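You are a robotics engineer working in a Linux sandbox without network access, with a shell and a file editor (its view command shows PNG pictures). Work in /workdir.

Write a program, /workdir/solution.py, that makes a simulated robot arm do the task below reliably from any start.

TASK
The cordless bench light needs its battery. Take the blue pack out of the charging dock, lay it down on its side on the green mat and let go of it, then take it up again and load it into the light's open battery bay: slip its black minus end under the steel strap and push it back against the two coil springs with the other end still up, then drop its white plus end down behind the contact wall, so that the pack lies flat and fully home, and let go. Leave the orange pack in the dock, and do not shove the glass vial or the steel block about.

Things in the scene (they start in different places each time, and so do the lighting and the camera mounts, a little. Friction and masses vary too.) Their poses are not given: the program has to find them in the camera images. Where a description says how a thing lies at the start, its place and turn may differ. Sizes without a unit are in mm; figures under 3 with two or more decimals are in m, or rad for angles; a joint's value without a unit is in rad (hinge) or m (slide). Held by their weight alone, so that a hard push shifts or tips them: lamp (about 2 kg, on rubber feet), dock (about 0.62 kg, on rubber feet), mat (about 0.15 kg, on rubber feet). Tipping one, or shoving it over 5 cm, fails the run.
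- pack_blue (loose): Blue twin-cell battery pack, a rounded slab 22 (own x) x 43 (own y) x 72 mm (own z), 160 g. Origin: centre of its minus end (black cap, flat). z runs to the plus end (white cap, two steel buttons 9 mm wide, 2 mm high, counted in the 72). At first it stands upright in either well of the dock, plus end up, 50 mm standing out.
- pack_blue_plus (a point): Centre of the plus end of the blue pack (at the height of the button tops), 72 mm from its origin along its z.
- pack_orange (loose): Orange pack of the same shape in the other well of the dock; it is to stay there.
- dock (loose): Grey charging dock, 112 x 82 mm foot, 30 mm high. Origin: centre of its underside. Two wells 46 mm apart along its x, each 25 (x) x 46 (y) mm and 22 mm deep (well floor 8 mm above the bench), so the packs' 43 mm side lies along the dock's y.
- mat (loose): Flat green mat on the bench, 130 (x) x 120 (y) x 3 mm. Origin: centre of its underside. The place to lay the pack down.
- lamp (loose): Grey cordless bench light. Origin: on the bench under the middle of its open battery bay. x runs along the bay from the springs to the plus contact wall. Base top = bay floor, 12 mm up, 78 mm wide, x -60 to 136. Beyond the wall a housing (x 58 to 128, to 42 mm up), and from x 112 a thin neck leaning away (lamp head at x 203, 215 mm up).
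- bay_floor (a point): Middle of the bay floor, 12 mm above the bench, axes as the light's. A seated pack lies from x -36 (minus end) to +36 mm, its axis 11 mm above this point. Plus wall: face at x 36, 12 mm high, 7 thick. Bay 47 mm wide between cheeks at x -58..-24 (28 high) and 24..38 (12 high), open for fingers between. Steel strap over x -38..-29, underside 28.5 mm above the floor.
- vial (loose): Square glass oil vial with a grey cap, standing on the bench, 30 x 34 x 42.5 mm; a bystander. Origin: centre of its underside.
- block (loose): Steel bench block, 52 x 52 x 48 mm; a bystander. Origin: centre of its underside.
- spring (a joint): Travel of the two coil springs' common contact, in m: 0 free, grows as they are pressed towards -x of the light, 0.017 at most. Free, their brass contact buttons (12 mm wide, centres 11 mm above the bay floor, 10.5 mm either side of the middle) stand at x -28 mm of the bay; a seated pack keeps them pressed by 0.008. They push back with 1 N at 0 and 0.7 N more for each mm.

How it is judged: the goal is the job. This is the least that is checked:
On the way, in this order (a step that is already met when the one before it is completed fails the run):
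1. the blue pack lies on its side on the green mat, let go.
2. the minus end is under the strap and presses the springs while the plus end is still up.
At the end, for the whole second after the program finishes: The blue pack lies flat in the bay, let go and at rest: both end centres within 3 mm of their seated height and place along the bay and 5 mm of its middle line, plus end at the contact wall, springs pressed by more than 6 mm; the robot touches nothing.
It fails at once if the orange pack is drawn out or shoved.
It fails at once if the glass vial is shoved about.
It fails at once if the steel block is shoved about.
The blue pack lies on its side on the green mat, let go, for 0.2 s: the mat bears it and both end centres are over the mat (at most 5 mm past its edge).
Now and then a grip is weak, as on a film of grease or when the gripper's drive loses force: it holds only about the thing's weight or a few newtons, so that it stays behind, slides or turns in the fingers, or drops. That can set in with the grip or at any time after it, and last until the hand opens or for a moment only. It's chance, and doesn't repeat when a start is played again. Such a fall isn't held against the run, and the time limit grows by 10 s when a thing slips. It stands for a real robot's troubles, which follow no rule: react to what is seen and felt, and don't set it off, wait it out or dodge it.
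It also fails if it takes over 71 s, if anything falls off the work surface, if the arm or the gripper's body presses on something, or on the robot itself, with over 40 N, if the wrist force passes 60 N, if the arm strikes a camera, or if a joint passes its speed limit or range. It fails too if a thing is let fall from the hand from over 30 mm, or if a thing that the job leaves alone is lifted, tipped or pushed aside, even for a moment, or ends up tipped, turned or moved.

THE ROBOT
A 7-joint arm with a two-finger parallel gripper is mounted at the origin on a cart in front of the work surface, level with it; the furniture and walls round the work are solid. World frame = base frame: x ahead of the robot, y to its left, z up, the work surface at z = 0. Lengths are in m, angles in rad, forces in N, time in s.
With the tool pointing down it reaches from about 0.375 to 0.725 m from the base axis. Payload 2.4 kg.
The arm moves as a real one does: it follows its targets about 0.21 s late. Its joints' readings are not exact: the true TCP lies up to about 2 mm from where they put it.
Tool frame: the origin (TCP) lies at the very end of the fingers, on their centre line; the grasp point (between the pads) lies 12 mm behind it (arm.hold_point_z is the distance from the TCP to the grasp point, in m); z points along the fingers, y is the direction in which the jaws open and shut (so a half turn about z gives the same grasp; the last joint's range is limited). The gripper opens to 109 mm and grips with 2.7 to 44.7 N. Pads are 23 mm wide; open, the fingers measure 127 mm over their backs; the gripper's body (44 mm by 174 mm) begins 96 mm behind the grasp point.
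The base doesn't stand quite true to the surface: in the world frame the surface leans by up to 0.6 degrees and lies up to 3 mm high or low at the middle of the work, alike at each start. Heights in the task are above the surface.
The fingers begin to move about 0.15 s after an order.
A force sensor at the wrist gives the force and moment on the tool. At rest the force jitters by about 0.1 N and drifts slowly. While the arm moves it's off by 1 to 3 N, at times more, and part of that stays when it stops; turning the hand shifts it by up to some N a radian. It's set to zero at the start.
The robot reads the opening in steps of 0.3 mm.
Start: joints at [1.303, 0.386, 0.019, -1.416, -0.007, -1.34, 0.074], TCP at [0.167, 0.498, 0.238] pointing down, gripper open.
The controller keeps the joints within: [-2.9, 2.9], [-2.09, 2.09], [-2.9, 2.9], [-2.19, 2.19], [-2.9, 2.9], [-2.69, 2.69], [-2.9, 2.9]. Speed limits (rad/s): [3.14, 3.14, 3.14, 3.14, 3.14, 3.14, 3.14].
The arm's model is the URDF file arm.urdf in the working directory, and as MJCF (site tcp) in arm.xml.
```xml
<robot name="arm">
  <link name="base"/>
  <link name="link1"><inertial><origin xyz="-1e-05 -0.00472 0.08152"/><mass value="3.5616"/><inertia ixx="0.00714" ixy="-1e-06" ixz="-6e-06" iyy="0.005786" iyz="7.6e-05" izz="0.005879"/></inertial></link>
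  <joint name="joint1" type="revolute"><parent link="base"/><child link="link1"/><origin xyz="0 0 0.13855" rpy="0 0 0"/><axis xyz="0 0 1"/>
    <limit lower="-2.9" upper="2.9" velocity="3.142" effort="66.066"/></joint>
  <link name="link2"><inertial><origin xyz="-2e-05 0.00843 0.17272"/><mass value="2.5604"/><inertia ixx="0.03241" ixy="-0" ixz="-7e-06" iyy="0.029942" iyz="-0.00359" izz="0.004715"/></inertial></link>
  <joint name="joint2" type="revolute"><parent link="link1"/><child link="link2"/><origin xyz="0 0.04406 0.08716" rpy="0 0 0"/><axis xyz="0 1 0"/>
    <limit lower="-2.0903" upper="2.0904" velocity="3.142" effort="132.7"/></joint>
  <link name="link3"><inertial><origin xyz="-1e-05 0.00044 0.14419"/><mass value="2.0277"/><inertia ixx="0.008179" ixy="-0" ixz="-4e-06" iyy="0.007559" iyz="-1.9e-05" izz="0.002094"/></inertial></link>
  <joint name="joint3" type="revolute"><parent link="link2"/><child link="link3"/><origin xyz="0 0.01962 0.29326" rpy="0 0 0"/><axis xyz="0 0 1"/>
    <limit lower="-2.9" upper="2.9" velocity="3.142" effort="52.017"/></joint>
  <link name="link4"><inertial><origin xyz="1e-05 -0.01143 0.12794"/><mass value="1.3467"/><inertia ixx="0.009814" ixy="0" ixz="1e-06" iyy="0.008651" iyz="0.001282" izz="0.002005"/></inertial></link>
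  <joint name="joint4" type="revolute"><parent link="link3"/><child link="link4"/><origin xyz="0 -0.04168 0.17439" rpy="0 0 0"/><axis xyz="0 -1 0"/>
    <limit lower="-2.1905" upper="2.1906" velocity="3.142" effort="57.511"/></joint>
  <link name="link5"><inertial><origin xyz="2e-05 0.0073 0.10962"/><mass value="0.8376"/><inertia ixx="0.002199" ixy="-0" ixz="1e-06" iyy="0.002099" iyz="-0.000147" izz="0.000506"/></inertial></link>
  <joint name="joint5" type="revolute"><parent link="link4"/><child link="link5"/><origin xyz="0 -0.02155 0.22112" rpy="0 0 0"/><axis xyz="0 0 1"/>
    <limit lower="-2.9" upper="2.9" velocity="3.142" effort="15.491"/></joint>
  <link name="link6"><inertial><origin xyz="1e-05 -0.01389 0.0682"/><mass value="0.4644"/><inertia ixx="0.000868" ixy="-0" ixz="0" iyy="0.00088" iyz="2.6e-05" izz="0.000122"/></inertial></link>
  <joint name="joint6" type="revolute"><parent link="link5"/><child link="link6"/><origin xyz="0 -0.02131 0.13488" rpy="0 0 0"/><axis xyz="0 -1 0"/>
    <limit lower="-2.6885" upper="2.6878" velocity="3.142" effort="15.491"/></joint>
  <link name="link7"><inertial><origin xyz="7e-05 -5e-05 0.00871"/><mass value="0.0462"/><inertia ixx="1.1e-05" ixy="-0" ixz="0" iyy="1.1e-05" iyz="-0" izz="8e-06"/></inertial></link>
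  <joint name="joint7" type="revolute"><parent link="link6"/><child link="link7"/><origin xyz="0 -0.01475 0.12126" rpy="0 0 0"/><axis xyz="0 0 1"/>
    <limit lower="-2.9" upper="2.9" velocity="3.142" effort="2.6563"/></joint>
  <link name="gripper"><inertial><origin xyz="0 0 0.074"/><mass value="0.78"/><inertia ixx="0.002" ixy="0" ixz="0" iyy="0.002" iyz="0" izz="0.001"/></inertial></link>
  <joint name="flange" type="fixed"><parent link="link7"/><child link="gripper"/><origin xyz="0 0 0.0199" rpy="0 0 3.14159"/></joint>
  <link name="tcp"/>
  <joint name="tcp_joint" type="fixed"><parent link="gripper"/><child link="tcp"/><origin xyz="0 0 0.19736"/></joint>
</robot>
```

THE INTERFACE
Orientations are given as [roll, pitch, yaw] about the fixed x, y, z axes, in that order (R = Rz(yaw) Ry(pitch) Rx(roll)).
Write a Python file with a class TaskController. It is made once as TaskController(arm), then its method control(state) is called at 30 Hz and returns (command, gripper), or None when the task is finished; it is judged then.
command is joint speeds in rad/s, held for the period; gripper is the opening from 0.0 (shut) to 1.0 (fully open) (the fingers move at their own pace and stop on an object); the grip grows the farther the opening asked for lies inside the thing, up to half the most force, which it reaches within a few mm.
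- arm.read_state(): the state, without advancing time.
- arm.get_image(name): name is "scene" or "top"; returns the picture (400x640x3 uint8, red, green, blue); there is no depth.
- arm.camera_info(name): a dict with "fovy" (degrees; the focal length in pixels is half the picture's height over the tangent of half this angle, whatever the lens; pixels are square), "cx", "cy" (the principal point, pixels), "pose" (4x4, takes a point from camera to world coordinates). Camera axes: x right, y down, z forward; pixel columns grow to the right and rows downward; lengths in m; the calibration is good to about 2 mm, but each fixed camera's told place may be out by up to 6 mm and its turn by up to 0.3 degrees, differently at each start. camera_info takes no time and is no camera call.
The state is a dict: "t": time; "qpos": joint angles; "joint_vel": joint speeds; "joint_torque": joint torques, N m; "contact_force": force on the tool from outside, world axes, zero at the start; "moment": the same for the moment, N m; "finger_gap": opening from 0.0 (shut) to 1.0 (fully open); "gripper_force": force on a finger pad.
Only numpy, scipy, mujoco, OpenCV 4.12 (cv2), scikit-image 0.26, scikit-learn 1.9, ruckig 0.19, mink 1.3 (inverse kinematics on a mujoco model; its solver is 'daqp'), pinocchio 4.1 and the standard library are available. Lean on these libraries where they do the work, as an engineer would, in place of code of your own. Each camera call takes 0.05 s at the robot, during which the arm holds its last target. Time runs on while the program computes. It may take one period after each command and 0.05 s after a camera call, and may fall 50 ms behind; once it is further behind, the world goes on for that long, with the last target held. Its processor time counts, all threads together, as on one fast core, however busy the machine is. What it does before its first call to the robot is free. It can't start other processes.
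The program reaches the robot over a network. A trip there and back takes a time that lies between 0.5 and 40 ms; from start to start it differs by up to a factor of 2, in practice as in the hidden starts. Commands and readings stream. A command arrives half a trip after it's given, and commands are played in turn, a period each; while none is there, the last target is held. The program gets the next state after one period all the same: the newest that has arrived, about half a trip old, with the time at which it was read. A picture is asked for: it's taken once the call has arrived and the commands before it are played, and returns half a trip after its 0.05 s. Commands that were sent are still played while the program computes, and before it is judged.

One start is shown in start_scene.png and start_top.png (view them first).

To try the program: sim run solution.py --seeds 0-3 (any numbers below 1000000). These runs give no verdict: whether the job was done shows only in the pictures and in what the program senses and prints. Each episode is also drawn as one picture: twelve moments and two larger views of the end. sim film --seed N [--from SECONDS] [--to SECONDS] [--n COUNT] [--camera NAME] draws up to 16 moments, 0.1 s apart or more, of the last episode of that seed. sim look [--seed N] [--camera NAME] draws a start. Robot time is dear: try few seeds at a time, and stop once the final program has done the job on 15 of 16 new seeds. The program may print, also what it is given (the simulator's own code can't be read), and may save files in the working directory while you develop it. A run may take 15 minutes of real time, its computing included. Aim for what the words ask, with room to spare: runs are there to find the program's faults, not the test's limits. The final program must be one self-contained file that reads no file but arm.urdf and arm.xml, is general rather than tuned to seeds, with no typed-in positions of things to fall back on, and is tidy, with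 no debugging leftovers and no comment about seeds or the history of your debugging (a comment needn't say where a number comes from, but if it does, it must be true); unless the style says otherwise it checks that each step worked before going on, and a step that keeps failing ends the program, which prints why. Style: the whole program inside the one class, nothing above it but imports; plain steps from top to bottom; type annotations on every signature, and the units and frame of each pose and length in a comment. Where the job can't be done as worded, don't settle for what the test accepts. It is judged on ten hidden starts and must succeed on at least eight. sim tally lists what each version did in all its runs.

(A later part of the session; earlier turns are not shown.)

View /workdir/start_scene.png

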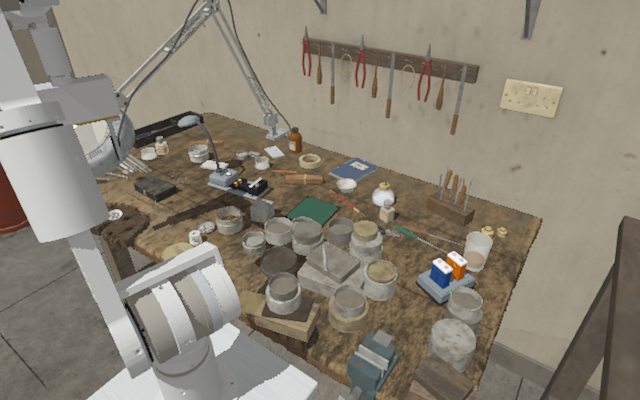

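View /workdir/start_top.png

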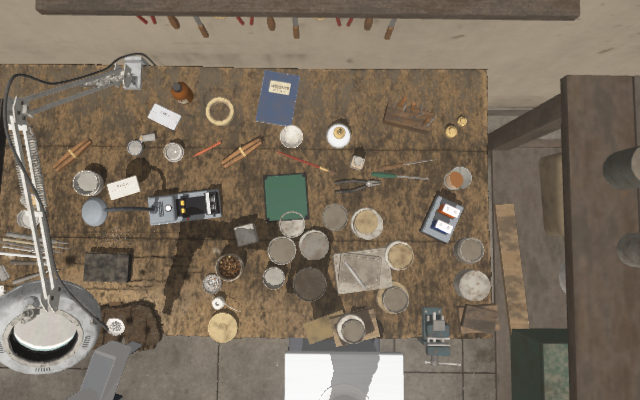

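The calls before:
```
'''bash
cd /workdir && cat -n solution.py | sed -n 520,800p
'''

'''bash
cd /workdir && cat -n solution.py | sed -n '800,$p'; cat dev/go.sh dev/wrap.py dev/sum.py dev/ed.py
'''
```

```text
   520	        return True
   521	
   522	    # ------------------------------------------------------------------ finding things
   523	
   524	    def _find_dock(self, view: dict) -> None:
   525	        packs = self.DOCKED_BLUE + self.DOCKED_ORANGE
   526	        blue = self._spots(view, "scene", "blue", 0.06, 15)[0]  # world
   527	        poses = self._all_round(np.array([0.023, 0, 0.06]), blue, np.eye(3), 10)
   528	        dock, _, share = self._search(view, packs, poses, self._grid(0.02, 0.004), [])
   529	        if share < 0.4:
   530	            raise RuntimeError("the dock with its two packs was not found")
   531	        dock, _, _ = self._search(view, packs, self._yawed(dock, 8, 2), self._grid(0.005, 0.001), [])
   532	        any_height = self.LEVEL + [0, 0, 0.003, 0, 0, 0]
   533	        self.dock = self._fit(view, packs, dock, any_height, [(self.DOCK, dock)])
   534	        self.pack = self.dock @ self._pose(self.WELL)
   535	        self.pack_view, self.pack_slack = view, np.array([0.003] * 3 + [0.001, 0.001, 0.005])
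   536	
   537	    def _find_mat(self, view: dict) -> None:
   538	        spots = self._spots(view, "top", "green", self.dock[2, 3] + 0.003, 600)
   539	        if not spots:
   540	            raise RuntimeError("the mat was not found")
   541	        poses = self._all_round(np.array([0, 0, 0.003]), spots[0], np.eye(3), 6)[:30]
   542	        mat, _, _ = self._search(view, self.MAT, poses, self._grid(0.004, 0.002), [], ("top",))
   543	        self.mat = self._fit(view, self.MAT, mat, self.LEVEL, [], ("top",))
   544	
   545	    def _find_lamp(self, view: dict) -> None:
   546	        contact = np.array([0.0395, 0.0105, 0.024])  # lamp frame
   547	        spots = self._spots(view, "top", "brass", self.dock[2, 3] + contact[2], 5)[:12]
   548	        poses = [pose for spot in spots for pose in self._all_round(contact, spot, np.eye(3), 10)]
   549	        if not poses:
   550	            raise RuntimeError("the light was not found")
   551	        lamp, _, _ = self._search(view, self.LAMP[1:], poses, np.zeros((1, 3)), [], ("top",))
   552	        self.lamp, _, share = self._search(view, self.LAMP[1:], self._yawed(lamp, 16, 2),
   553	                                           self._grid(0.012, 0.0015), [], ("top",))
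   554	        if share < 0.5:
   555	            raise RuntimeError("the light was not found")
   556	        self.lamp_view = view
   557	        self._refit_lamp()
   558	
   559	    def _refit_lamp(self) -> None:
   560	        """Fits the light's pose anew by its base and strap, which a pack in the bay leaves free."""
   561	        self.lamp = self._fit(self.lamp_view, self.LAMP[:2], self.lamp, self.LEVEL,
   562	                              [(self.LAMP_WALLS, self.lamp)], ("top",), 5.0)
   563	
   564	    def _find_pack(self) -> Steps:
   565	        """Looks for the loose pack from here, and if need be with the arm out of the way."""
   566	        view = yield from self._stop_and_look()
   567	        if np.linalg.norm((view["tool"] - self.lamp)[:2, 3]) < 0.025:  # the light may have slid
   568	            self.lamp_view = view
   569	            self._refit_lamp()
   570	        if self._locate_pack(view, 0.72):
   571	            return
   572	        lookout = self._shifted(self.home, self.home[:3, 3] * [-0.2, -0.2, 0])
   573	        yield from self._move(min(self._either_way(lookout), key=self._joint_travel), 0.6,
   574	                              self.CLEAR_HEIGHT)
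   575	        yield from self._rest()
   576	        if not self._locate_pack(self._look(), 0.3):
   577	            raise RuntimeError("the blue pack is not to be seen")
   578	
   579	    def _locate_pack(self, view: dict, least_share: float) -> bool:
   580	        """Sets the pack's pose, if at least that share of it is seen in the right colours."""
   581	        def search(poses: list[np.ndarray], shifts: np.ndarray) -> tuple:
   582	            return self._search(view, self.PACK, poses, shifts, self._fixtures())
   583	
   584	        # In its well, or in the bay: behind the wall, or with the plus end resting on the wall.
   585	        places = [self.dock @ self._pose(self.WELL)]
   586	        places += [self._pack_in_bay(-0.036, 0, tilt) for tilt in (0, 3, 6)]
   587	        places += [self._pack_in_bay(x, 0, np.degrees(np.arctan2(0.012, 0.036 - x)))
   588	                   for x in np.arange(-0.033, 0.0, 0.003)]
   589	        finds = [(*search(places, self._grid(0.0015, 0.0015)), self.LEVEL)]
   590	
   591	        # Level on one of its faces, or else lying askew on something.
   592	        level, raised = self._resting_poses(view, 0.0), self._resting_poses(view, 0.018)
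   593	        if level and finds[0][2] < 0.85:
   594	            pack, _, _ = search(level, self._grid(0.015, 0.005))
   595	            finds.append((*search(self._yawed(pack, 12, 4), self._grid(0.012, 0.0015)), self.LEVEL))
   596	        if level and max(find[2] for find in finds) < 0.85:
   597	            pack, _, _ = search([finds[1][0]] + raised, self._grid(0.015, 0.005))
   598	            shifts = np.vstack([self._grid(0.004, 0.002) + [0, 0, z] for z in (0, -0.003, 0.003)])
   599	            for step in (0.2, 0.14, 0.07):
   600	                turns = np.vstack([self._grid(step, step) + [0, 0, z] for z in (0, -step, step)])
   601	                centre = self._apply(pack, self.PACK_CENTRE)
   602	                pack, score, share = search([self._turned(pack, centre, t) for t in turns], shifts)
   603	            finds.append((pack, score, share, self.FREE))
   604	
   605	        # The plainest of these that explains the pictures about as well as any.
   606	        best = max(find[1] for find in finds)
   607	        pack, _, share, slack = next(find for find in finds if find[1] >= best - 0.15 * abs(best))
   608	        print("finds", [(round(f[1]), round(float(f[2]), 2)) for f in finds], (self._apply(np.linalg.inv(self.lamp) @ pack, [[0,0,0],[0,0,.072]])*1e3).round().ravel())
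   609	        if share < least_share or best < 10:
   610	            return False
   611	        self.pack, self.pack_view, self.pack_slack = pack, view, slack
   612	        self._refit_pack()
   613	        return True
   614	
   615	    def _resting_poses(self, view: dict, lift: float) -> list[np.ndarray]:
   616	        """Poses of the pack on each of its faces, lift above the mat or bench, where blue shows."""
   617	        name = "top" if self._spots(view, "top", "blue", 0.0, 100) else "scene"
   618	        poses = []
   619	        for rest in Rotation.from_euler("xy", [[0, 90], [90, 0], [0, 0], [180, 0]], True).as_matrix():
   620	            z = self.mat[2, 3] + lift + np.abs(rest[2]) @ self.PACK_SIZE / 2  # world, the centre
   621	            for spot in self._spots(view, name, "blue", z, 15)[:1]:
   622	                on_mat = np.all(np.abs(self._apply(np.linalg.inv(self.mat), spot)[:2]) < 0.07)
   623	                poses += self._all_round(self.PACK_CENTRE, spot + 0.003 * on_mat * self.UP, rest, 20)
   624	        return poses
   625	
   626	    def _refit_pack(self) -> None:
   627	        """Fits the pack's pose anew, except in the bay, whose edges would mislead the fit."""
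   628	        if self._is_in_bay():
   629	            return
   630	        from_above = self._is_flat() and self.pack_slack is self.LEVEL
   631	        self.pack = self._fit(self.pack_view, self.PACK, self.pack, self.pack_slack,
   632	                              self._fixtures(), ("top",) if from_above else self.CAMERAS)
   633	
   634	    def _fixtures(self) -> Placed:
   635	        """The things that can hide part of the pack."""
   636	        return [(self.DOCK + self.DOCKED_ORANGE, self.dock),
   637	                (self.LAMP_WALLS + self.LAMP[1:2], self.lamp)]
   638	
   639	    # ------------------------------------------------------------------ cameras
   640	
   641	    def _look(self) -> dict:
   642	        """A view: both pictures, and where the robot's parts are in them."""
   643	        view = {"top": self.arm.get_image("top").astype(np.float32)}
   644	        state = self.arm.read_state()
   645	        view["scene"] = self.arm.get_image("scene").astype(np.float32)
   646	        view["tool"] = self._tool(state["qpos"])
   647	        view["links"] = [([(-half, half, -half, half, -half, length, 0, "grey")],
   648	                          self.config.get_transform_frame_to_world(link, "body").as_matrix())
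   649	                         for link, (half, length) in self.LINKS.items()]
   650	        pad = state["finger_gap"] * self.FULL_GAP * 500  # mm, tool y
   651	        view["hand"] = [(-22.2, 22.2, -86.8, 86.8, -198.2, -116.1, 0, "grey"),
   652	                        (-12.2, 12.2, pad + 2.8, pad + 9.9, -96, -1.2, 0, "grey"),
   653	                        (-12.2, 12.2, -pad - 9.9, -pad - 2.8, -96, -1.2, 0, "grey")]
   654	        slides = [(-15, 15, -pad - 35, pad + 35, -110, -92, 0, "grey")]
   655	        view["links"].append((slides, view["tool"]))
   656	        return view
   657	
   658	    def _stop_and_look(self) -> Steps:
   659	        """Takes a view at rest. The hand's outline in it corrects the cameras' poses, and what is
   660	        then left over is the error of the joint readings at this place."""
   661	        yield from self._rest()
   662	        view = self._look()
   663	        by_readings = self._shifted(view["tool"], -self.tool_error)
   664	        others = view["links"] + [(self.PACK, view["tool"] @ self.held)] * int(self._is_holding())
   665	        for name in self.CAMERAS:
   666	            self._correct_camera(name, view, by_readings, others)
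   667	        view["tool"] = self._fit(view, view["hand"], by_readings,
   668	                                 np.array([0.0005] * 3 + [0.0001] * 3), others)
   669	        self.tool_error = view["tool"][:3, 3] - by_readings[:3, 3]
   670	        return view
   671	
   672	    def _correct_camera(self, name: str, view: dict, tool: np.ndarray, others: Placed) -> None:
   673	        """Fits a camera's pose to the hand at the TCP pose tool, and to all earlier sightings."""
   674	        told, earlier = np.array(self.info[name]["pose"]), self.hand_edges[name]
   675	        slack = np.array([0.0015] * 3 + [0.0012] * 3)
   676	        for reach in (2.5, 1.5) if earlier else (8.0, 2.0, 1.5):  # pixels
   677	            points, *rest = self._edges(view, name, view["hand"], tool, others, reach)
   678	            sightings = earlier + [(self._apply(tool, points), *rest)]
   679	            edges = tuple(np.concatenate(part) for part in zip(*sightings))
   680	            change = self._least_squares(lambda change: self._misfit(
   681	                name, told @ self._pose(change[:3], change[3:]), np.eye(4), edges), slack)
   682	            self.camera[name] = told @ self._pose(change[:3], change[3:])
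   683	        self.hand_edges[name] = sightings
   684	
   685	    def _project(self, name: str, camera: np.ndarray, points: np.ndarray) -> np.ndarray:
   686	        """Pixels (column, row) of world points, for the named camera at the given pose."""
   687	        info = self.info[name]
   688	        local = (points - camera[:3, 3]) @ camera[:3, :3]
   689	        focal = 200 / np.tan(np.radians(info["fovy"]) / 2)
   690	        return local[..., :2] * (focal / local[..., 2:]) + [info["cx"], info["cy"]]
   691	
   692	    def _colour(self, view: dict, name: str, colour: str) -> np.ndarray:
   693	        """How well each pixel of a picture has the colour, from 0 to 1."""
   694	        if (name, colour) not in view:
   695	            r, g, b = cv2.split(view[name])
   696	            high, low = np.maximum(np.maximum(r, g), b), np.minimum(np.minimum(r, g), b)
   697	            rules = {
   698	                "blue": lambda: np.minimum((0.76 - (r + g) / (2 * b + 1)) * 9, (b - g) / 14),
   699	                "orange": lambda: np.minimum(0.5 - b / (r + 1), 0.7 - g / (r + 1)) * 10,
   700	                "green": lambda: np.minimum((g - r - 8) / 12, (g - b - 4) / 8),
   701	                "brass": lambda: np.minimum((r - b - 90) / 40, (g / (r + 1) - 0.6) * 12),
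   702	                "white": lambda: np.minimum((low - 90) / 120, (low / (high + 1) - 0.7) * 8),
   703	                "black": lambda: np.minimum((130 - high) / 50, (24 - high + low) / 10)}
   704	            view[name, colour] = np.clip(rules[colour](), 0, 1)
   705	        return view[name, colour]
   706	
   707	    def _spots(self, view: dict, name: str, colour: str, z: float,
   708	               least_area: int) -> list[np.ndarray]:
   709	        """World points at height z behind the patches of a colour, the largest patch first."""
   710	        mask = (self._colour(view, name, colour) > 0.8).astype(np.uint8)
   711	        _, _, stats, centres = cv2.connectedComponentsWithStats(mask)
   712	        info, camera = self.info[name], self.camera[name]
   713	        focal = 200 / np.tan(np.radians(info["fovy"]) / 2)
   714	        spots = []
   715	        for i in 1 + np.argsort(-stats[1:, cv2.CC_STAT_AREA]):
   716	            ray = camera[:3, :3] @ [*(centres[i] - [info["cx"], info["cy"]]), focal]
   717	            spot = camera[:3, 3] + ray * (z - camera[2, 3]) / ray[2]
   718	            in_reach = spot[0] > 0.2 and 0.3 < np.hypot(*spot[:2]) < 0.76
   719	            if stats[i, cv2.CC_STAT_AREA] >= least_area and in_reach:
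   720	                spots.append(spot)
   721	        return spots
   722	
   723	    def _search(self, view: dict, shape: list, poses: list[np.ndarray], shifts: np.ndarray,
   724	                others: Placed, cameras: tuple = CAMERAS) -> tuple[np.ndarray, float, float]:
   725	        """Of all poses with all shifts (world), the one at which the shape's colours match best,
   726	        with its score and the share of its visible surface that matches."""
   727	        points, normals, colours = self._surface(shape)
   728	        names, colours = np.unique(colours, return_inverse=True)
   729	        maps = {name: np.stack([self._colour(view, name, colour) for colour in names])
   730	                for name in cameras}
   731	        others = others + [(view["hand"], view["tool"])]
   732	        best = (poses[0], -np.inf, 0.0)
   733	        for pose in poses:
   734	            matched, total = np.zeros(len(shifts)), 1e-9
   735	            for name in cameras:
   736	                eye = self.camera[name][:3, 3]
   737	                area = normals @ self._unit((eye - pose[:3, 3]) @ pose[:3, :3])
   738	                shown = np.flatnonzero(area > 0.05)
   739	                world = self._apply(pose, points[shown])
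   740	                free = self._unhidden(world, eye, others + [(shape, pose)])
   741	                shown, world = shown[free], world[free]
   742	                pixels = self._project(name, self.camera[name], world + shifts[:, None])
   743	                pixels = np.clip(pixels + 0.5, 0, [639, 399]).astype(int)
   744	                matched += maps[name][colours[shown], pixels[..., 1], pixels[..., 0]] @ area[shown]
   745	                total += area[shown].sum()
   746	            i = np.argmax(matched)
   747	            score = matched[i] - 0.5 * total
   748	            if score > best[1]:
   749	                best = (self._shifted(pose, shifts[i]), score, matched[i] / total)
   750	        return best
   751	
   752	    def _fit(self, view: dict, shape: list, guess: np.ndarray, slack: np.ndarray,
   753	             others: Placed, cameras: tuple = CAMERAS, first_reach: float = 2.0) -> np.ndarray:
   754	        """The pose near the guess at which the shape's outline lies on the pictures' edges.
   755	        slack is how far the guess may be off along and about the world axes."""
   756	        middle = self._apply(guess, self._bounds(shape).mean(axis=(0, 2)))  # world
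   757	        others = others + view["links"] + [(view["hand"], view["tool"])] * (shape != view["hand"])
   758	
   759	        def changed(change: np.ndarray) -> np.ndarray:
   760	            return self._shifted(self._turned(guess, middle, change[3:]), change[:3])
   761	        pose = guess
   762	        for reach in (first_reach, 1.5, 1.0):  # pixels
   763	            edges = {name: self._edges(view, name, shape, pose, others, reach) for name in cameras}
   764	            pose = changed(self._least_squares(lambda change: np.concatenate(
   765	                [self._misfit(name, self.camera[name], changed(change), edges[name])
   766	                 for name in cameras]), slack))
   767	        return pose
   768	
   769	    def _edges(self, view: dict, name: str, shape: list, pose: np.ndarray, others: Placed,
   770	               reach: float) -> tuple:
   771	        """Points of the shape's outline (own frame), and for each the pixel of the picture's
   772	        edge within reach (pixels), the edge's normal and a weight."""
   773	        camera = self.camera[name]
   774	        points, tangents = self._outline(shape, self._apply(np.linalg.inv(pose), camera[:3, 3]))
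   775	        world = self._apply(pose, points)
   776	        pixels = self._project(name, camera, world)
   777	        along = self._project(name, camera, self._apply(pose, points + 0.001 * tangents)) - pixels
   778	        length = np.linalg.norm(along, axis=1)
   779	        normals = along[:, ::-1] * [1, -1] / length[:, None]
   780	        shown = (self._unhidden(world, camera[:3, 3], others + [(shape, pose)])
   781	                 & np.all((pixels > 4) & (pixels < [635, 395]), axis=1))
   782	
   783	        def contrast(at: np.ndarray) -> np.ndarray:  # across the outline, at pixels (point, n, 2)
   784	            sides = [(at + side * normals[:, None]).astype(np.float32) for side in (-0.5, 0.5)]
   785	            low, high = (cv2.remap(view[name], side, None, cv2.INTER_CUBIC) for side in sides)
   786	            return np.linalg.norm(high - low, axis=2)
   787	        if reach > 4:  # so far off, the outline is first slid into place as a whole
   788	            slides = self._grid(reach, 1.0)[:, :2]
   789	            scores = shown @ np.minimum(contrast(pixels[:, None] + slides), 70)
   790	            pixels, reach = pixels + slides[np.argmax(scores)], 1.5
   791	        steps = np.arange(-reach - 0.75, reach + 0.76, 0.25)
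   792	        profile = contrast(pixels[:, None] + steps[:, None] * normals[:, None])
   793	        before, here, after = profile[:, :-2], profile[:, 1:-1], profile[:, 2:]
   794	        peaks = here * (here >= before) * (here > after)
   795	        best = np.arange(len(points)), np.argmax(peaks * np.exp(-(steps[1:-1] / reach) ** 2 / 2), 1)
   796	        between = (before - after)[best] / (2 * (before - 2 * here + after)[best] - 1e-3)
   797	        found = pixels + (steps[1:-1][best[1]] + 0.25 * np.clip(between, -1, 1))[:, None] * normals
   798	        weights = shown * np.clip((peaks[best] - 15) / 40, 0, 1) * np.sqrt(length / length.max())
   799	        return points, found, normals, weights
   800
```

```text
   800	
   801	    def _misfit(self, name: str, camera: np.ndarray, pose: np.ndarray, edges: tuple) -> np.ndarray:
   802	        """Pixels from the outline to its edges, flattened off so that stray edges count little."""
   803	        points, found, normals, weights = edges
   804	        off = np.sum((self._project(name, camera, self._apply(pose, points)) - found) * normals, 1)
   805	        return weights * np.sign(off) * 0.5 * np.sqrt(np.log1p((off / 0.5) ** 2))
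   806	
   807	    @staticmethod
   808	    def _least_squares(misfit: Callable, slack: np.ndarray) -> np.ndarray:
   809	        """The six changes that make the misfit least, each held near zero by its slack."""
   810	        return slack * least_squares(lambda x: np.r_[misfit(x * slack), 0.7 * x], np.zeros(6),
   811	                                     method="lm", ftol=1e-4, max_nfev=100).x
   812	
   813	    # ------------------------------------------------------------------ shapes
   814	
   815	    @staticmethod
   816	    def _bounds(shape: list) -> np.ndarray:
   817	        """The boxes' limits by box, axis and side, in the shape's frame."""
   818	        return np.array([box[:6] for box in shape]).reshape(-1, 3, 2) / 1000
   819	
   820	    def _surface(self, shape: list) -> tuple[np.ndarray, np.ndarray, np.ndarray]:
   821	        """Evenly spread points on the boxes' faces (own frame), their normals and colours."""
   822	        points, normals, colours = [], [], []
   823	        for box, bounds in zip(shape, self._bounds(shape)):
   824	            counts = np.maximum(1, np.round(np.ptp(bounds, axis=1) / 0.006)).astype(int)
   825	            ticks = [low + (np.arange(n) + 0.5) * (high - low) / n
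   826	                     for (low, high), n in zip(bounds, counts)]
   827	            for axis, side in np.ndindex(3, 2):
   828	                face = np.meshgrid(*ticks[:axis], [bounds[axis, side]], *ticks[axis + 1:])
   829	                face = np.stack(face, axis=-1).reshape(-1, 3)
   830	                points.append(face)
   831	                normals += [np.eye(3)[axis] * (2 * side - 1)] * len(face)
   832	                colours += [box[7]] * len(face)
   833	        return np.vstack(points), np.array(normals), np.array(colours)
   834	
   835	    def _outline(self, shape: list, eye: np.ndarray) -> tuple[np.ndarray, np.ndarray]:
   836	        """Points and directions along the boxes' outlines as seen from eye, all in own frame."""
   837	        points, tangents = [], []
   838	        for box, bounds in zip(shape, self._bounds(shape)):
   839	            for axis, first, second in np.ndindex(3, 2, 2):
   840	                across = [(axis + 1) % 3, (axis + 2) % 3]
   841	                outward = 2 * np.array([first, second]) - 1
   842	                corner = bounds[across, [first, second]]
   843	                sight = eye[across] - corner
   844	                if np.prod(sight * outward) > 0:
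   845	                    continue
   846	                radius = box[6] / 1000
   847	                span = np.ptp(bounds[axis]) - max(0.002, 0 if axis == 2 else 2 * radius)
   848	                if axis == 2:
   849	                    corner = corner + radius * outward * (self._unit(np.abs(sight[::-1])) - 1)
   850	                count = max(0, int(span / 0.0025))
   851	                edge = np.empty((count, 3))
   852	                edge[:, across] = corner
   853	                edge[:, axis] = bounds[axis].mean() + (np.arange(count) - (count - 1) / 2) * 0.0025
   854	                points.append(edge)
   855	                tangents += [np.eye(3)[axis]] * count
   856	        return np.vstack(points), np.array(tangents)
   857	
   858	    def _unhidden(self, points: np.ndarray, eye: np.ndarray, others: Placed) -> np.ndarray:
   859	        """Which world points have a free line to the eye (world)."""
   860	        free = np.ones(len(points), bool)
   861	        for shape, pose in others:
   862	            bounds = self._bounds(shape)
   863	            rounding = np.array([[0.3 * box[6], 0.3 * box[6], 0] for box in shape])
   864	            bounds += (rounding[..., None] + 0.05) * [0.001, -0.001]
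   865	            start = ((points - pose[:3, 3]) @ pose[:3, :3]).T
   866	            way = ((eye - points) @ pose[:3, :3]).T + 1e-12
   867	            low, high = ((bounds[..., side, None] - start) / way for side in (0, 1))
   868	            enter, leave = np.minimum(low, high).max(axis=1), np.maximum(low, high).min(axis=1)
   869	            free &= ~np.any(leave > np.maximum(enter, 0), axis=0)
   870	        return free
   871	
   872	    # ------------------------------------------------------------------ motion
   873	
   874	    def _move(self, goal: np.ndarray, speed: float, height: float = 0.0, limit: float = np.inf,
   875	              until: Callable[[], bool] = lambda: False) -> Steps:
   876	        """Takes the TCP to a pose: up to a height (world z) if it is lower, across, and down.
   877	        Returns True if it stops short: once until holds, or on a knock, when the force changes
   878	        by more than limit."""
   879	        first, last = self.joints, self._reach(goal)
   880	        if last is None:
   881	            raise RuntimeError("the arm cannot reach where it has to go")
   882	        start = self._tool(first)
   883	        corners = [start, self._raised(start, height), self._raised(goal, height), goal]
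   884	        legs = np.diff([corner[:3, 3] for corner in corners], axis=0)  # world
   885	        up, across, down = np.linalg.norm(legs, axis=1)
   886	        timings = [self._timing(up, 0, 0.25),
   887	                   self._timing(across, np.abs(last - first).max(), speed),
   888	                   self._timing(down, 0, 0.25)]
   889	        begins = [0.0, 0.6 * timings[0].duration]  # the legs overlap, which rounds the corners
   890	        begins.append(begins[1] + max(0.0, timings[1].duration - 0.45 * timings[2].duration))
   891	        duration = max(begin + timing.duration for begin, timing in zip(begins, timings))
   892	
   893	        before = self._force()
   894	        for tick in range(1, int(duration / self.PERIOD) + 2):
   895	            shares = [timing.at_time(np.clip(tick * self.PERIOD - begin, 0, timing.duration))[0][0]
   896	                      for begin, timing in zip(begins, timings)]
   897	            blend = first + shares[1] * (last - first)
   898	            pose = self._tool(blend)
   899	            pose[:3, 3] = start[:3, 3] + shares @ legs
   900	            yield self._solve(pose, self.joints, blend, 4)
   901	            if np.linalg.norm(self._force() - before) > limit:
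   902	                yield np.array(self.state["qpos"])
   903	                return True
   904	            if until():
   905	                return True
   906	        return False
   907	
   908	    @staticmethod
   909	    def _timing(length: float, swing: float, speed: float) -> ruckig.Trajectory:
   910	        """A smooth run from 0 to 1 for a stretch of some length on which a joint turns by swing."""
   911	        request, timing = ruckig.InputParameter(1), ruckig.Trajectory(1)
   912	        length, swing = length + 1e-6, swing + 1e-6
   913	        request.target_position = [1.0 if length > 1e-5 or swing > 1e-5 else 0.0]
   914	        request.max_velocity = [min(speed / length, 2.3 / swing, 2.5)]
   915	        request.max_acceleration = [min(0.9 / length, 4.5 / swing, 4 * request.max_velocity[0])]
   916	        request.max_jerk = [6 * request.max_acceleration[0]]
   917	        ruckig.Ruckig(1).calculate(request, timing)
   918	        return timing
   919	
   920	    def _raised(self, pose: np.ndarray, height: float) -> np.ndarray:
   921	        """A TCP pose raised to at least a height (world z), and drawn in to stay in reach."""
   922	        inward = -self._unit(pose[:3, 3] * [1, 1, 0])
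   923	        return self._shifted(pose, max(0.0, height - pose[2, 3]) * (self.UP + 0.2 * inward))
   924	
   925	    def _follow(self, pose: np.ndarray) -> np.ndarray:
   926	        """Joint angles for a TCP pose close to the present one."""
   927	        return self._solve(pose, self.joints, self.joints, 3)
   928	
   929	    def _set_gap(self, gap: float, speed: float) -> Steps:
   930	        """Moves the fingers to an opening, and waits until they have stopped."""
   931	        for self.gap in np.linspace(self.gap, gap, int(abs(gap - self.gap) / speed * 30) + 2):
   932	            yield self.joints
   933	        yield from self._wait(0.3)
   934	
   935	    def _rest(self) -> Steps:
   936	        """Waits until the TCP has come to rest."""
   937	        yield from self._wait(0.45)
   938	        for _ in range(20):
   939	            moved = self._tool(self.recent[-1]["qpos"]) - self._tool(self.recent[0]["qpos"])
   940	            if np.linalg.norm(moved[:3, 3]) < 0.0004:
   941	                return
   942	            yield self.joints
   943	
   944	    def _wait(self, time: float) -> Steps:
   945	        for _ in range(round(time / self.PERIOD)):
   946	            yield self.joints
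   947	
   948	    def _zero_force(self) -> None:
   949	        self.zero = self._wrench(4)
   950	
   951	    def _force(self) -> np.ndarray:
   952	        """The force on the tool since it was last zeroed, world axes."""
   953	        return (self._wrench(2) - self.zero)[:3]
   954	
   955	    def _moment(self) -> np.ndarray:
   956	        """The moment on the tool since it was last zeroed, N m, world axes."""
   957	        return (self._wrench(2) - self.zero)[3:]
   958	
   959	    def _wrench(self, count: int) -> np.ndarray:
   960	        """Force and moment as read, world axes, averaged over the last few states."""
   961	        states = list(self.recent)[-count:]
   962	        return np.mean([np.r_[state["contact_force"], state["moment"]] for state in states], axis=0)
   963	
   964	    def _tool(self, joints: np.ndarray) -> np.ndarray:
   965	        """The TCP's pose."""
   966	        self.config.update(joints)
   967	        pose = self.config.get_transform_frame_to_world("tcp", "site").as_matrix()
   968	        return self._shifted(pose, self.tool_error)
   969	
   970	    def _solve(self, pose: np.ndarray, seed: np.ndarray, posture: np.ndarray,
   971	               rounds: int) -> np.ndarray:
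   972	        """Joint angles near the seed for a TCP pose, with the elbow drawn towards a posture."""
   973	        self.config.update(seed)
   974	        self.tool_task.set_target(mink.SE3.from_matrix(self._shifted(pose, -self.tool_error)))
   975	        self.elbow_task.set_target(posture)
   976	        for _ in range(rounds):
   977	            step = mink.solve_ik(self.config, [self.tool_task, self.elbow_task], 1.0, "daqp",
   978	                                 damping=1e-5, limits=[])
   979	            self.config.integrate_inplace(step, min(1.0, 0.4 / (np.abs(step).max() + 1e-9)))
   980	        return self.config.q.copy()
   981	
   982	    def _reach(self, pose: np.ndarray) -> Optional[np.ndarray]:
   983	        """Elbow-up joint angles for a TCP pose, or None if there are none with room to spare."""
   984	        wrist = self._apply(pose, [0, 0, -0.34])  # world
   985	        seed = np.array([np.arctan2(wrist[1], wrist[0]), 0.7, 0, -1.3, 0, -1.14, 0])
   986	        spin = self._tool(seed)[:3, :3].T @ pose[:3, :3]
   987	        seed[6] = np.arctan2(spin[1, 0] - spin[0, 1], spin[0, 0] + spin[1, 1])
   988	        joints = self._solve(pose, seed, np.zeros(7), 25)
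   989	        joints[6] = (joints[6] + np.pi) % (2 * np.pi) - np.pi
   990	        reached = np.abs(self._tool(joints) - pose).max() < 0.001
   991	        roomy = np.all(np.abs(joints) < self.JOINT_RANGE - 0.04) and joints[3] < -0.2
   992	        return joints if reached and roomy else None
   993	
   994	    def _joint_travel(self, pose: np.ndarray) -> float:
   995	        """The farthest that any joint has to turn to bring the TCP to a pose."""
   996	        joints = self._reach(pose)
   997	        return np.inf if joints is None else np.abs(joints - self.joints).max()
   998	
   999	    # ------------------------------------------------------------------ geometry
  1000	
  1001	    def _hand_pose(self, tip: np.ndarray, back: np.ndarray, jaw: Any) -> np.ndarray:
  1002	        """TCP pose at tip, with the wrist towards back and the jaws along jaw (all world)."""
  1003	        side = self._unit(np.cross(jaw, -back))
  1004	        pose = self._pose(tip)
  1005	        pose[:3, :3] = np.column_stack([side, np.cross(-back, side), -back])
  1006	        return pose
  1007	
  1008	    def _either_way(self, pose: np.ndarray) -> list[np.ndarray]:
  1009	        """A TCP pose, and the same with the fingers swapped."""
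  1010	        return [pose, pose @ self._pose([0, 0, 0], [0, 0, np.pi])]
  1011	
  1012	    def _all_round(self, own: np.ndarray, world: np.ndarray, rest: np.ndarray,
  1013	                   step: float) -> list[np.ndarray]:
  1014	        """Poses with a point of the own frame on a world point, turned from the rest
  1015	        orientation about the vertical in steps (degrees)."""
  1016	        resting = self._pose(-rest @ own)
  1017	        resting[:3, :3] = rest
  1018	        return [self._pose(world, yaw * self.UP) @ resting
  1019	                for yaw in np.radians(np.arange(0, 360, step))]
  1020	
  1021	    def _yawed(self, pose: np.ndarray, most: float, step: float) -> list[np.ndarray]:
  1022	        """A pose turned either way about the vertical through its origin, in steps (degrees)."""
  1023	        return [self._turned(pose, pose[:3, 3], yaw * self.UP)
  1024	                for yaw in np.radians(np.arange(-most, most + step / 2, step))]
  1025	
  1026	    def _turned(self, pose: np.ndarray, pivot: np.ndarray, turn: np.ndarray) -> np.ndarray:
  1027	        """A pose turned about a pivot by a rotation vector, both in the world."""
  1028	        return self._pose(pivot, turn) @ self._shifted(pose, -pivot)
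  1029	
  1030	    @staticmethod
  1031	    def _pose(position: Any, turn: Any = (0, 0, 0)) -> np.ndarray:
  1032	        """The pose with a position and a rotation vector."""
  1033	        pose = np.eye(4)
  1034	        pose[:3, :3], pose[:3, 3] = cv2.Rodrigues(np.array(turn, float))[0], position
  1035	        return pose
  1036	
  1037	    @staticmethod
  1038	    def _shifted(pose: np.ndarray, shift: np.ndarray) -> np.ndarray:
  1039	        """The pose moved by a world vector."""
  1040	        pose = pose.copy()
  1041	        pose[:3, 3] += shift
  1042	        return pose
  1043	
  1044	    @staticmethod
  1045	    def _apply(pose: np.ndarray, points: Any) -> np.ndarray:
  1046	        return np.asarray(points) @ pose[:3, :3].T + pose[:3, 3]
  1047	
  1048	    @staticmethod
  1049	    def _unit(vector: Any) -> np.ndarray:
  1050	        return np.asarray(vector) / np.linalg.norm(vector)
  1051	
  1052	    @staticmethod
  1053	    def _grid(half: float, step: float) -> np.ndarray:
  1054	        """Points (x, y, 0) on a square grid about zero."""
  1055	        ticks = np.arange(-half, half + step / 2, step)
  1056	        return np.array([(x, y, 0.0) for x in ticks for y in ticks])
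#!/bin/bash
cd /workdir; cat solution.py dev/wrap.py $2 > dev/logged.py; sim run dev/logged.py --seeds $1 | tee dev/last.txt
python - <<'P'
import re,os
seed=None
for l in open('/workdir/dev/last.txt'):
    if m:=re.match(r'seed (\d+):',l): seed=m[1]
    if m:=re.search(r'log (\S+) t',l): os.rename(f'/workdir/data/run_{m[1]}.pkl',f'/workdir/data/r{seed}.pkl')
P

import pickle, traceback, inspect, time
_Base = TaskController
class TaskController(_Base):
    tmax=69.5
    def __init__(s, arm):
        s.log=[]; s.views=[]; s.ev=[]; s.snaps=[]
        super().__init__(arm)
    def _look(s):
        v=super()._look(); s.views.append({k:(x.astype(np.uint8) if k in s.CAMERAS else x) for k,x in v.items()}|{'t':s.state['t']}); v['i']=len(s.views)-1; return v
    def _fit(s,view,shape,guess,slack,others,*a):
        p=super()._fit(view,shape,guess,slack,others,*a)
        if shape is view['hand']: s.views[view['i']].update(tool=p,err=s.tool_error,camera=dict(s.camera),held=s.held,lamp=s.lamp,mat=s.mat,dock=s.dock,holding=s._is_holding()); return p
        s.snaps.append(dict(i=view['i'],t=s.state['t'],shape=shape,guess=guess,pose=p,slack=slack,others=others,camera=dict(s.camera),dock=s.dock,mat=s.mat,lamp=s.lamp,held=s.held)); return p
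    def control(s,st):
        try: r=super().control(st)
        except Exception: print(traceback.format_exc()); r=None
        g=s.steps; names=[]
        while g is not None and getattr(g,'gi_frame',None) is not None:
            names.append('%s:%d'%(g.gi_code.co_name,g.gi_frame.f_lineno)); g=g.gi_yieldfrom
        s.log.append(dict(st,want=s.joints,gap=s.gap,where=names,lamp=s.lamp,held=s.held,err=s.tool_error,zero=s.zero))
        if r is None or st['t']>s.tmax:
            key='%.5f'%s.info['top']['pose'][0][3]
            print('log',key,'t',round(st['t'],1))
            pickle.dump(dict(log=s.log,views=s.views,snaps=s.snaps,info=s.info),open('data/run_%s.pkl'%key,'wb')); return None
        return r
from rl import *
import mujoco
from scipy.ndimage import uniform_filter1d as uf
tiles=[]
for sd in sys.argv[1:]:
    R,c=open_run(sd); V=R['views']; log=R['log']; last=[v for v in V if 'camera' in v][-1]; c.camera=last['camera']; L=log[-1]['lamp']
    c.lamp=L; c.lamp_view=V[1]; c._refit_lamp(); L0=c.lamp
    # dock and mat: first view against last
    D=last['dock']; mv=[]
    for sh,P,oth,cams in ((c.DOCKED_ORANGE,D,[(c.DOCK+c.DOCKED_BLUE,D)],c.CAMERAS),(c.MAT,last['mat'],[],('top',))):
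        a=c._fit(V[0],sh,P,c.LEVEL,oth,cams); b=c._fit(V[-1],sh,a,c.LEVEL,oth,cams); mv.append((b-a)[:2,3]*1e3)
    # unexplained joint torque (link contacts)
    t=np.array([l['t'] for l in log]); Q=np.array([l['qpos'] for l in log]); Vv=np.array([l['joint_vel'] for l in log]); A=np.gradient(uf(Vv,3,axis=0),t+np.arange(len(t))*1e-6,axis=0).clip(-8,8)
    d=mujoco.MjData(c.model); res=[]; J=np.zeros((3,7))
    for l,q,v,a in zip(log,Q,Vv,A):
        d.qpos[:]=q; d.qvel[:]=v; d.qacc[:]=a; mujoco.mj_inverse(c.model,d); mujoco.mj_jacSite(c.model,d,J,None,0); res.append(l['joint_torque']-d.qfrc_inverse+J.T@l['contact_force'])
    res=np.abs(uf(np.array(res),5,axis=0))
    print(sd,'lamp slid',(np.linalg.inv(L0)@L)[:2,3]*1e3,'orange',mv[0],'mat',mv[1],'torque res',res.max(0)[:4],'lamp',L[:2,3]*1e3,'maxq',np.abs(Q).max(0)[[3,6]],'q4',Q[:,3].max().round(2))
    v=V[-1]; tiles.append(np.hstack([show(v[n].astype(np.uint8),[],c._project(n,c.camera[n],L[:3,3]+[0,0,.02]),56,40,8) for n in c.CAMERAS])); cv2.putText(tiles[-1],sd,(5,25),0,.9,(255,255,0),2)
while len(tiles)%2: tiles.append(tiles[0]*0)
cv2.imwrite('/workdir/pics/a.png',np.vstack([np.hstack(tiles[i:i+2]) for i in range(0,len(tiles),2)])[...,::-1])
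import re
def sub(s,a,b,n=1):
    assert s.count(a)>=1,a
    return s.replace(a,b) if n==0 else s.replace(a,b,n)
def span(s,a,b,new):
    i=s.index(a); j=s.index(b,i); return s[:i]+new+s[j:]
```

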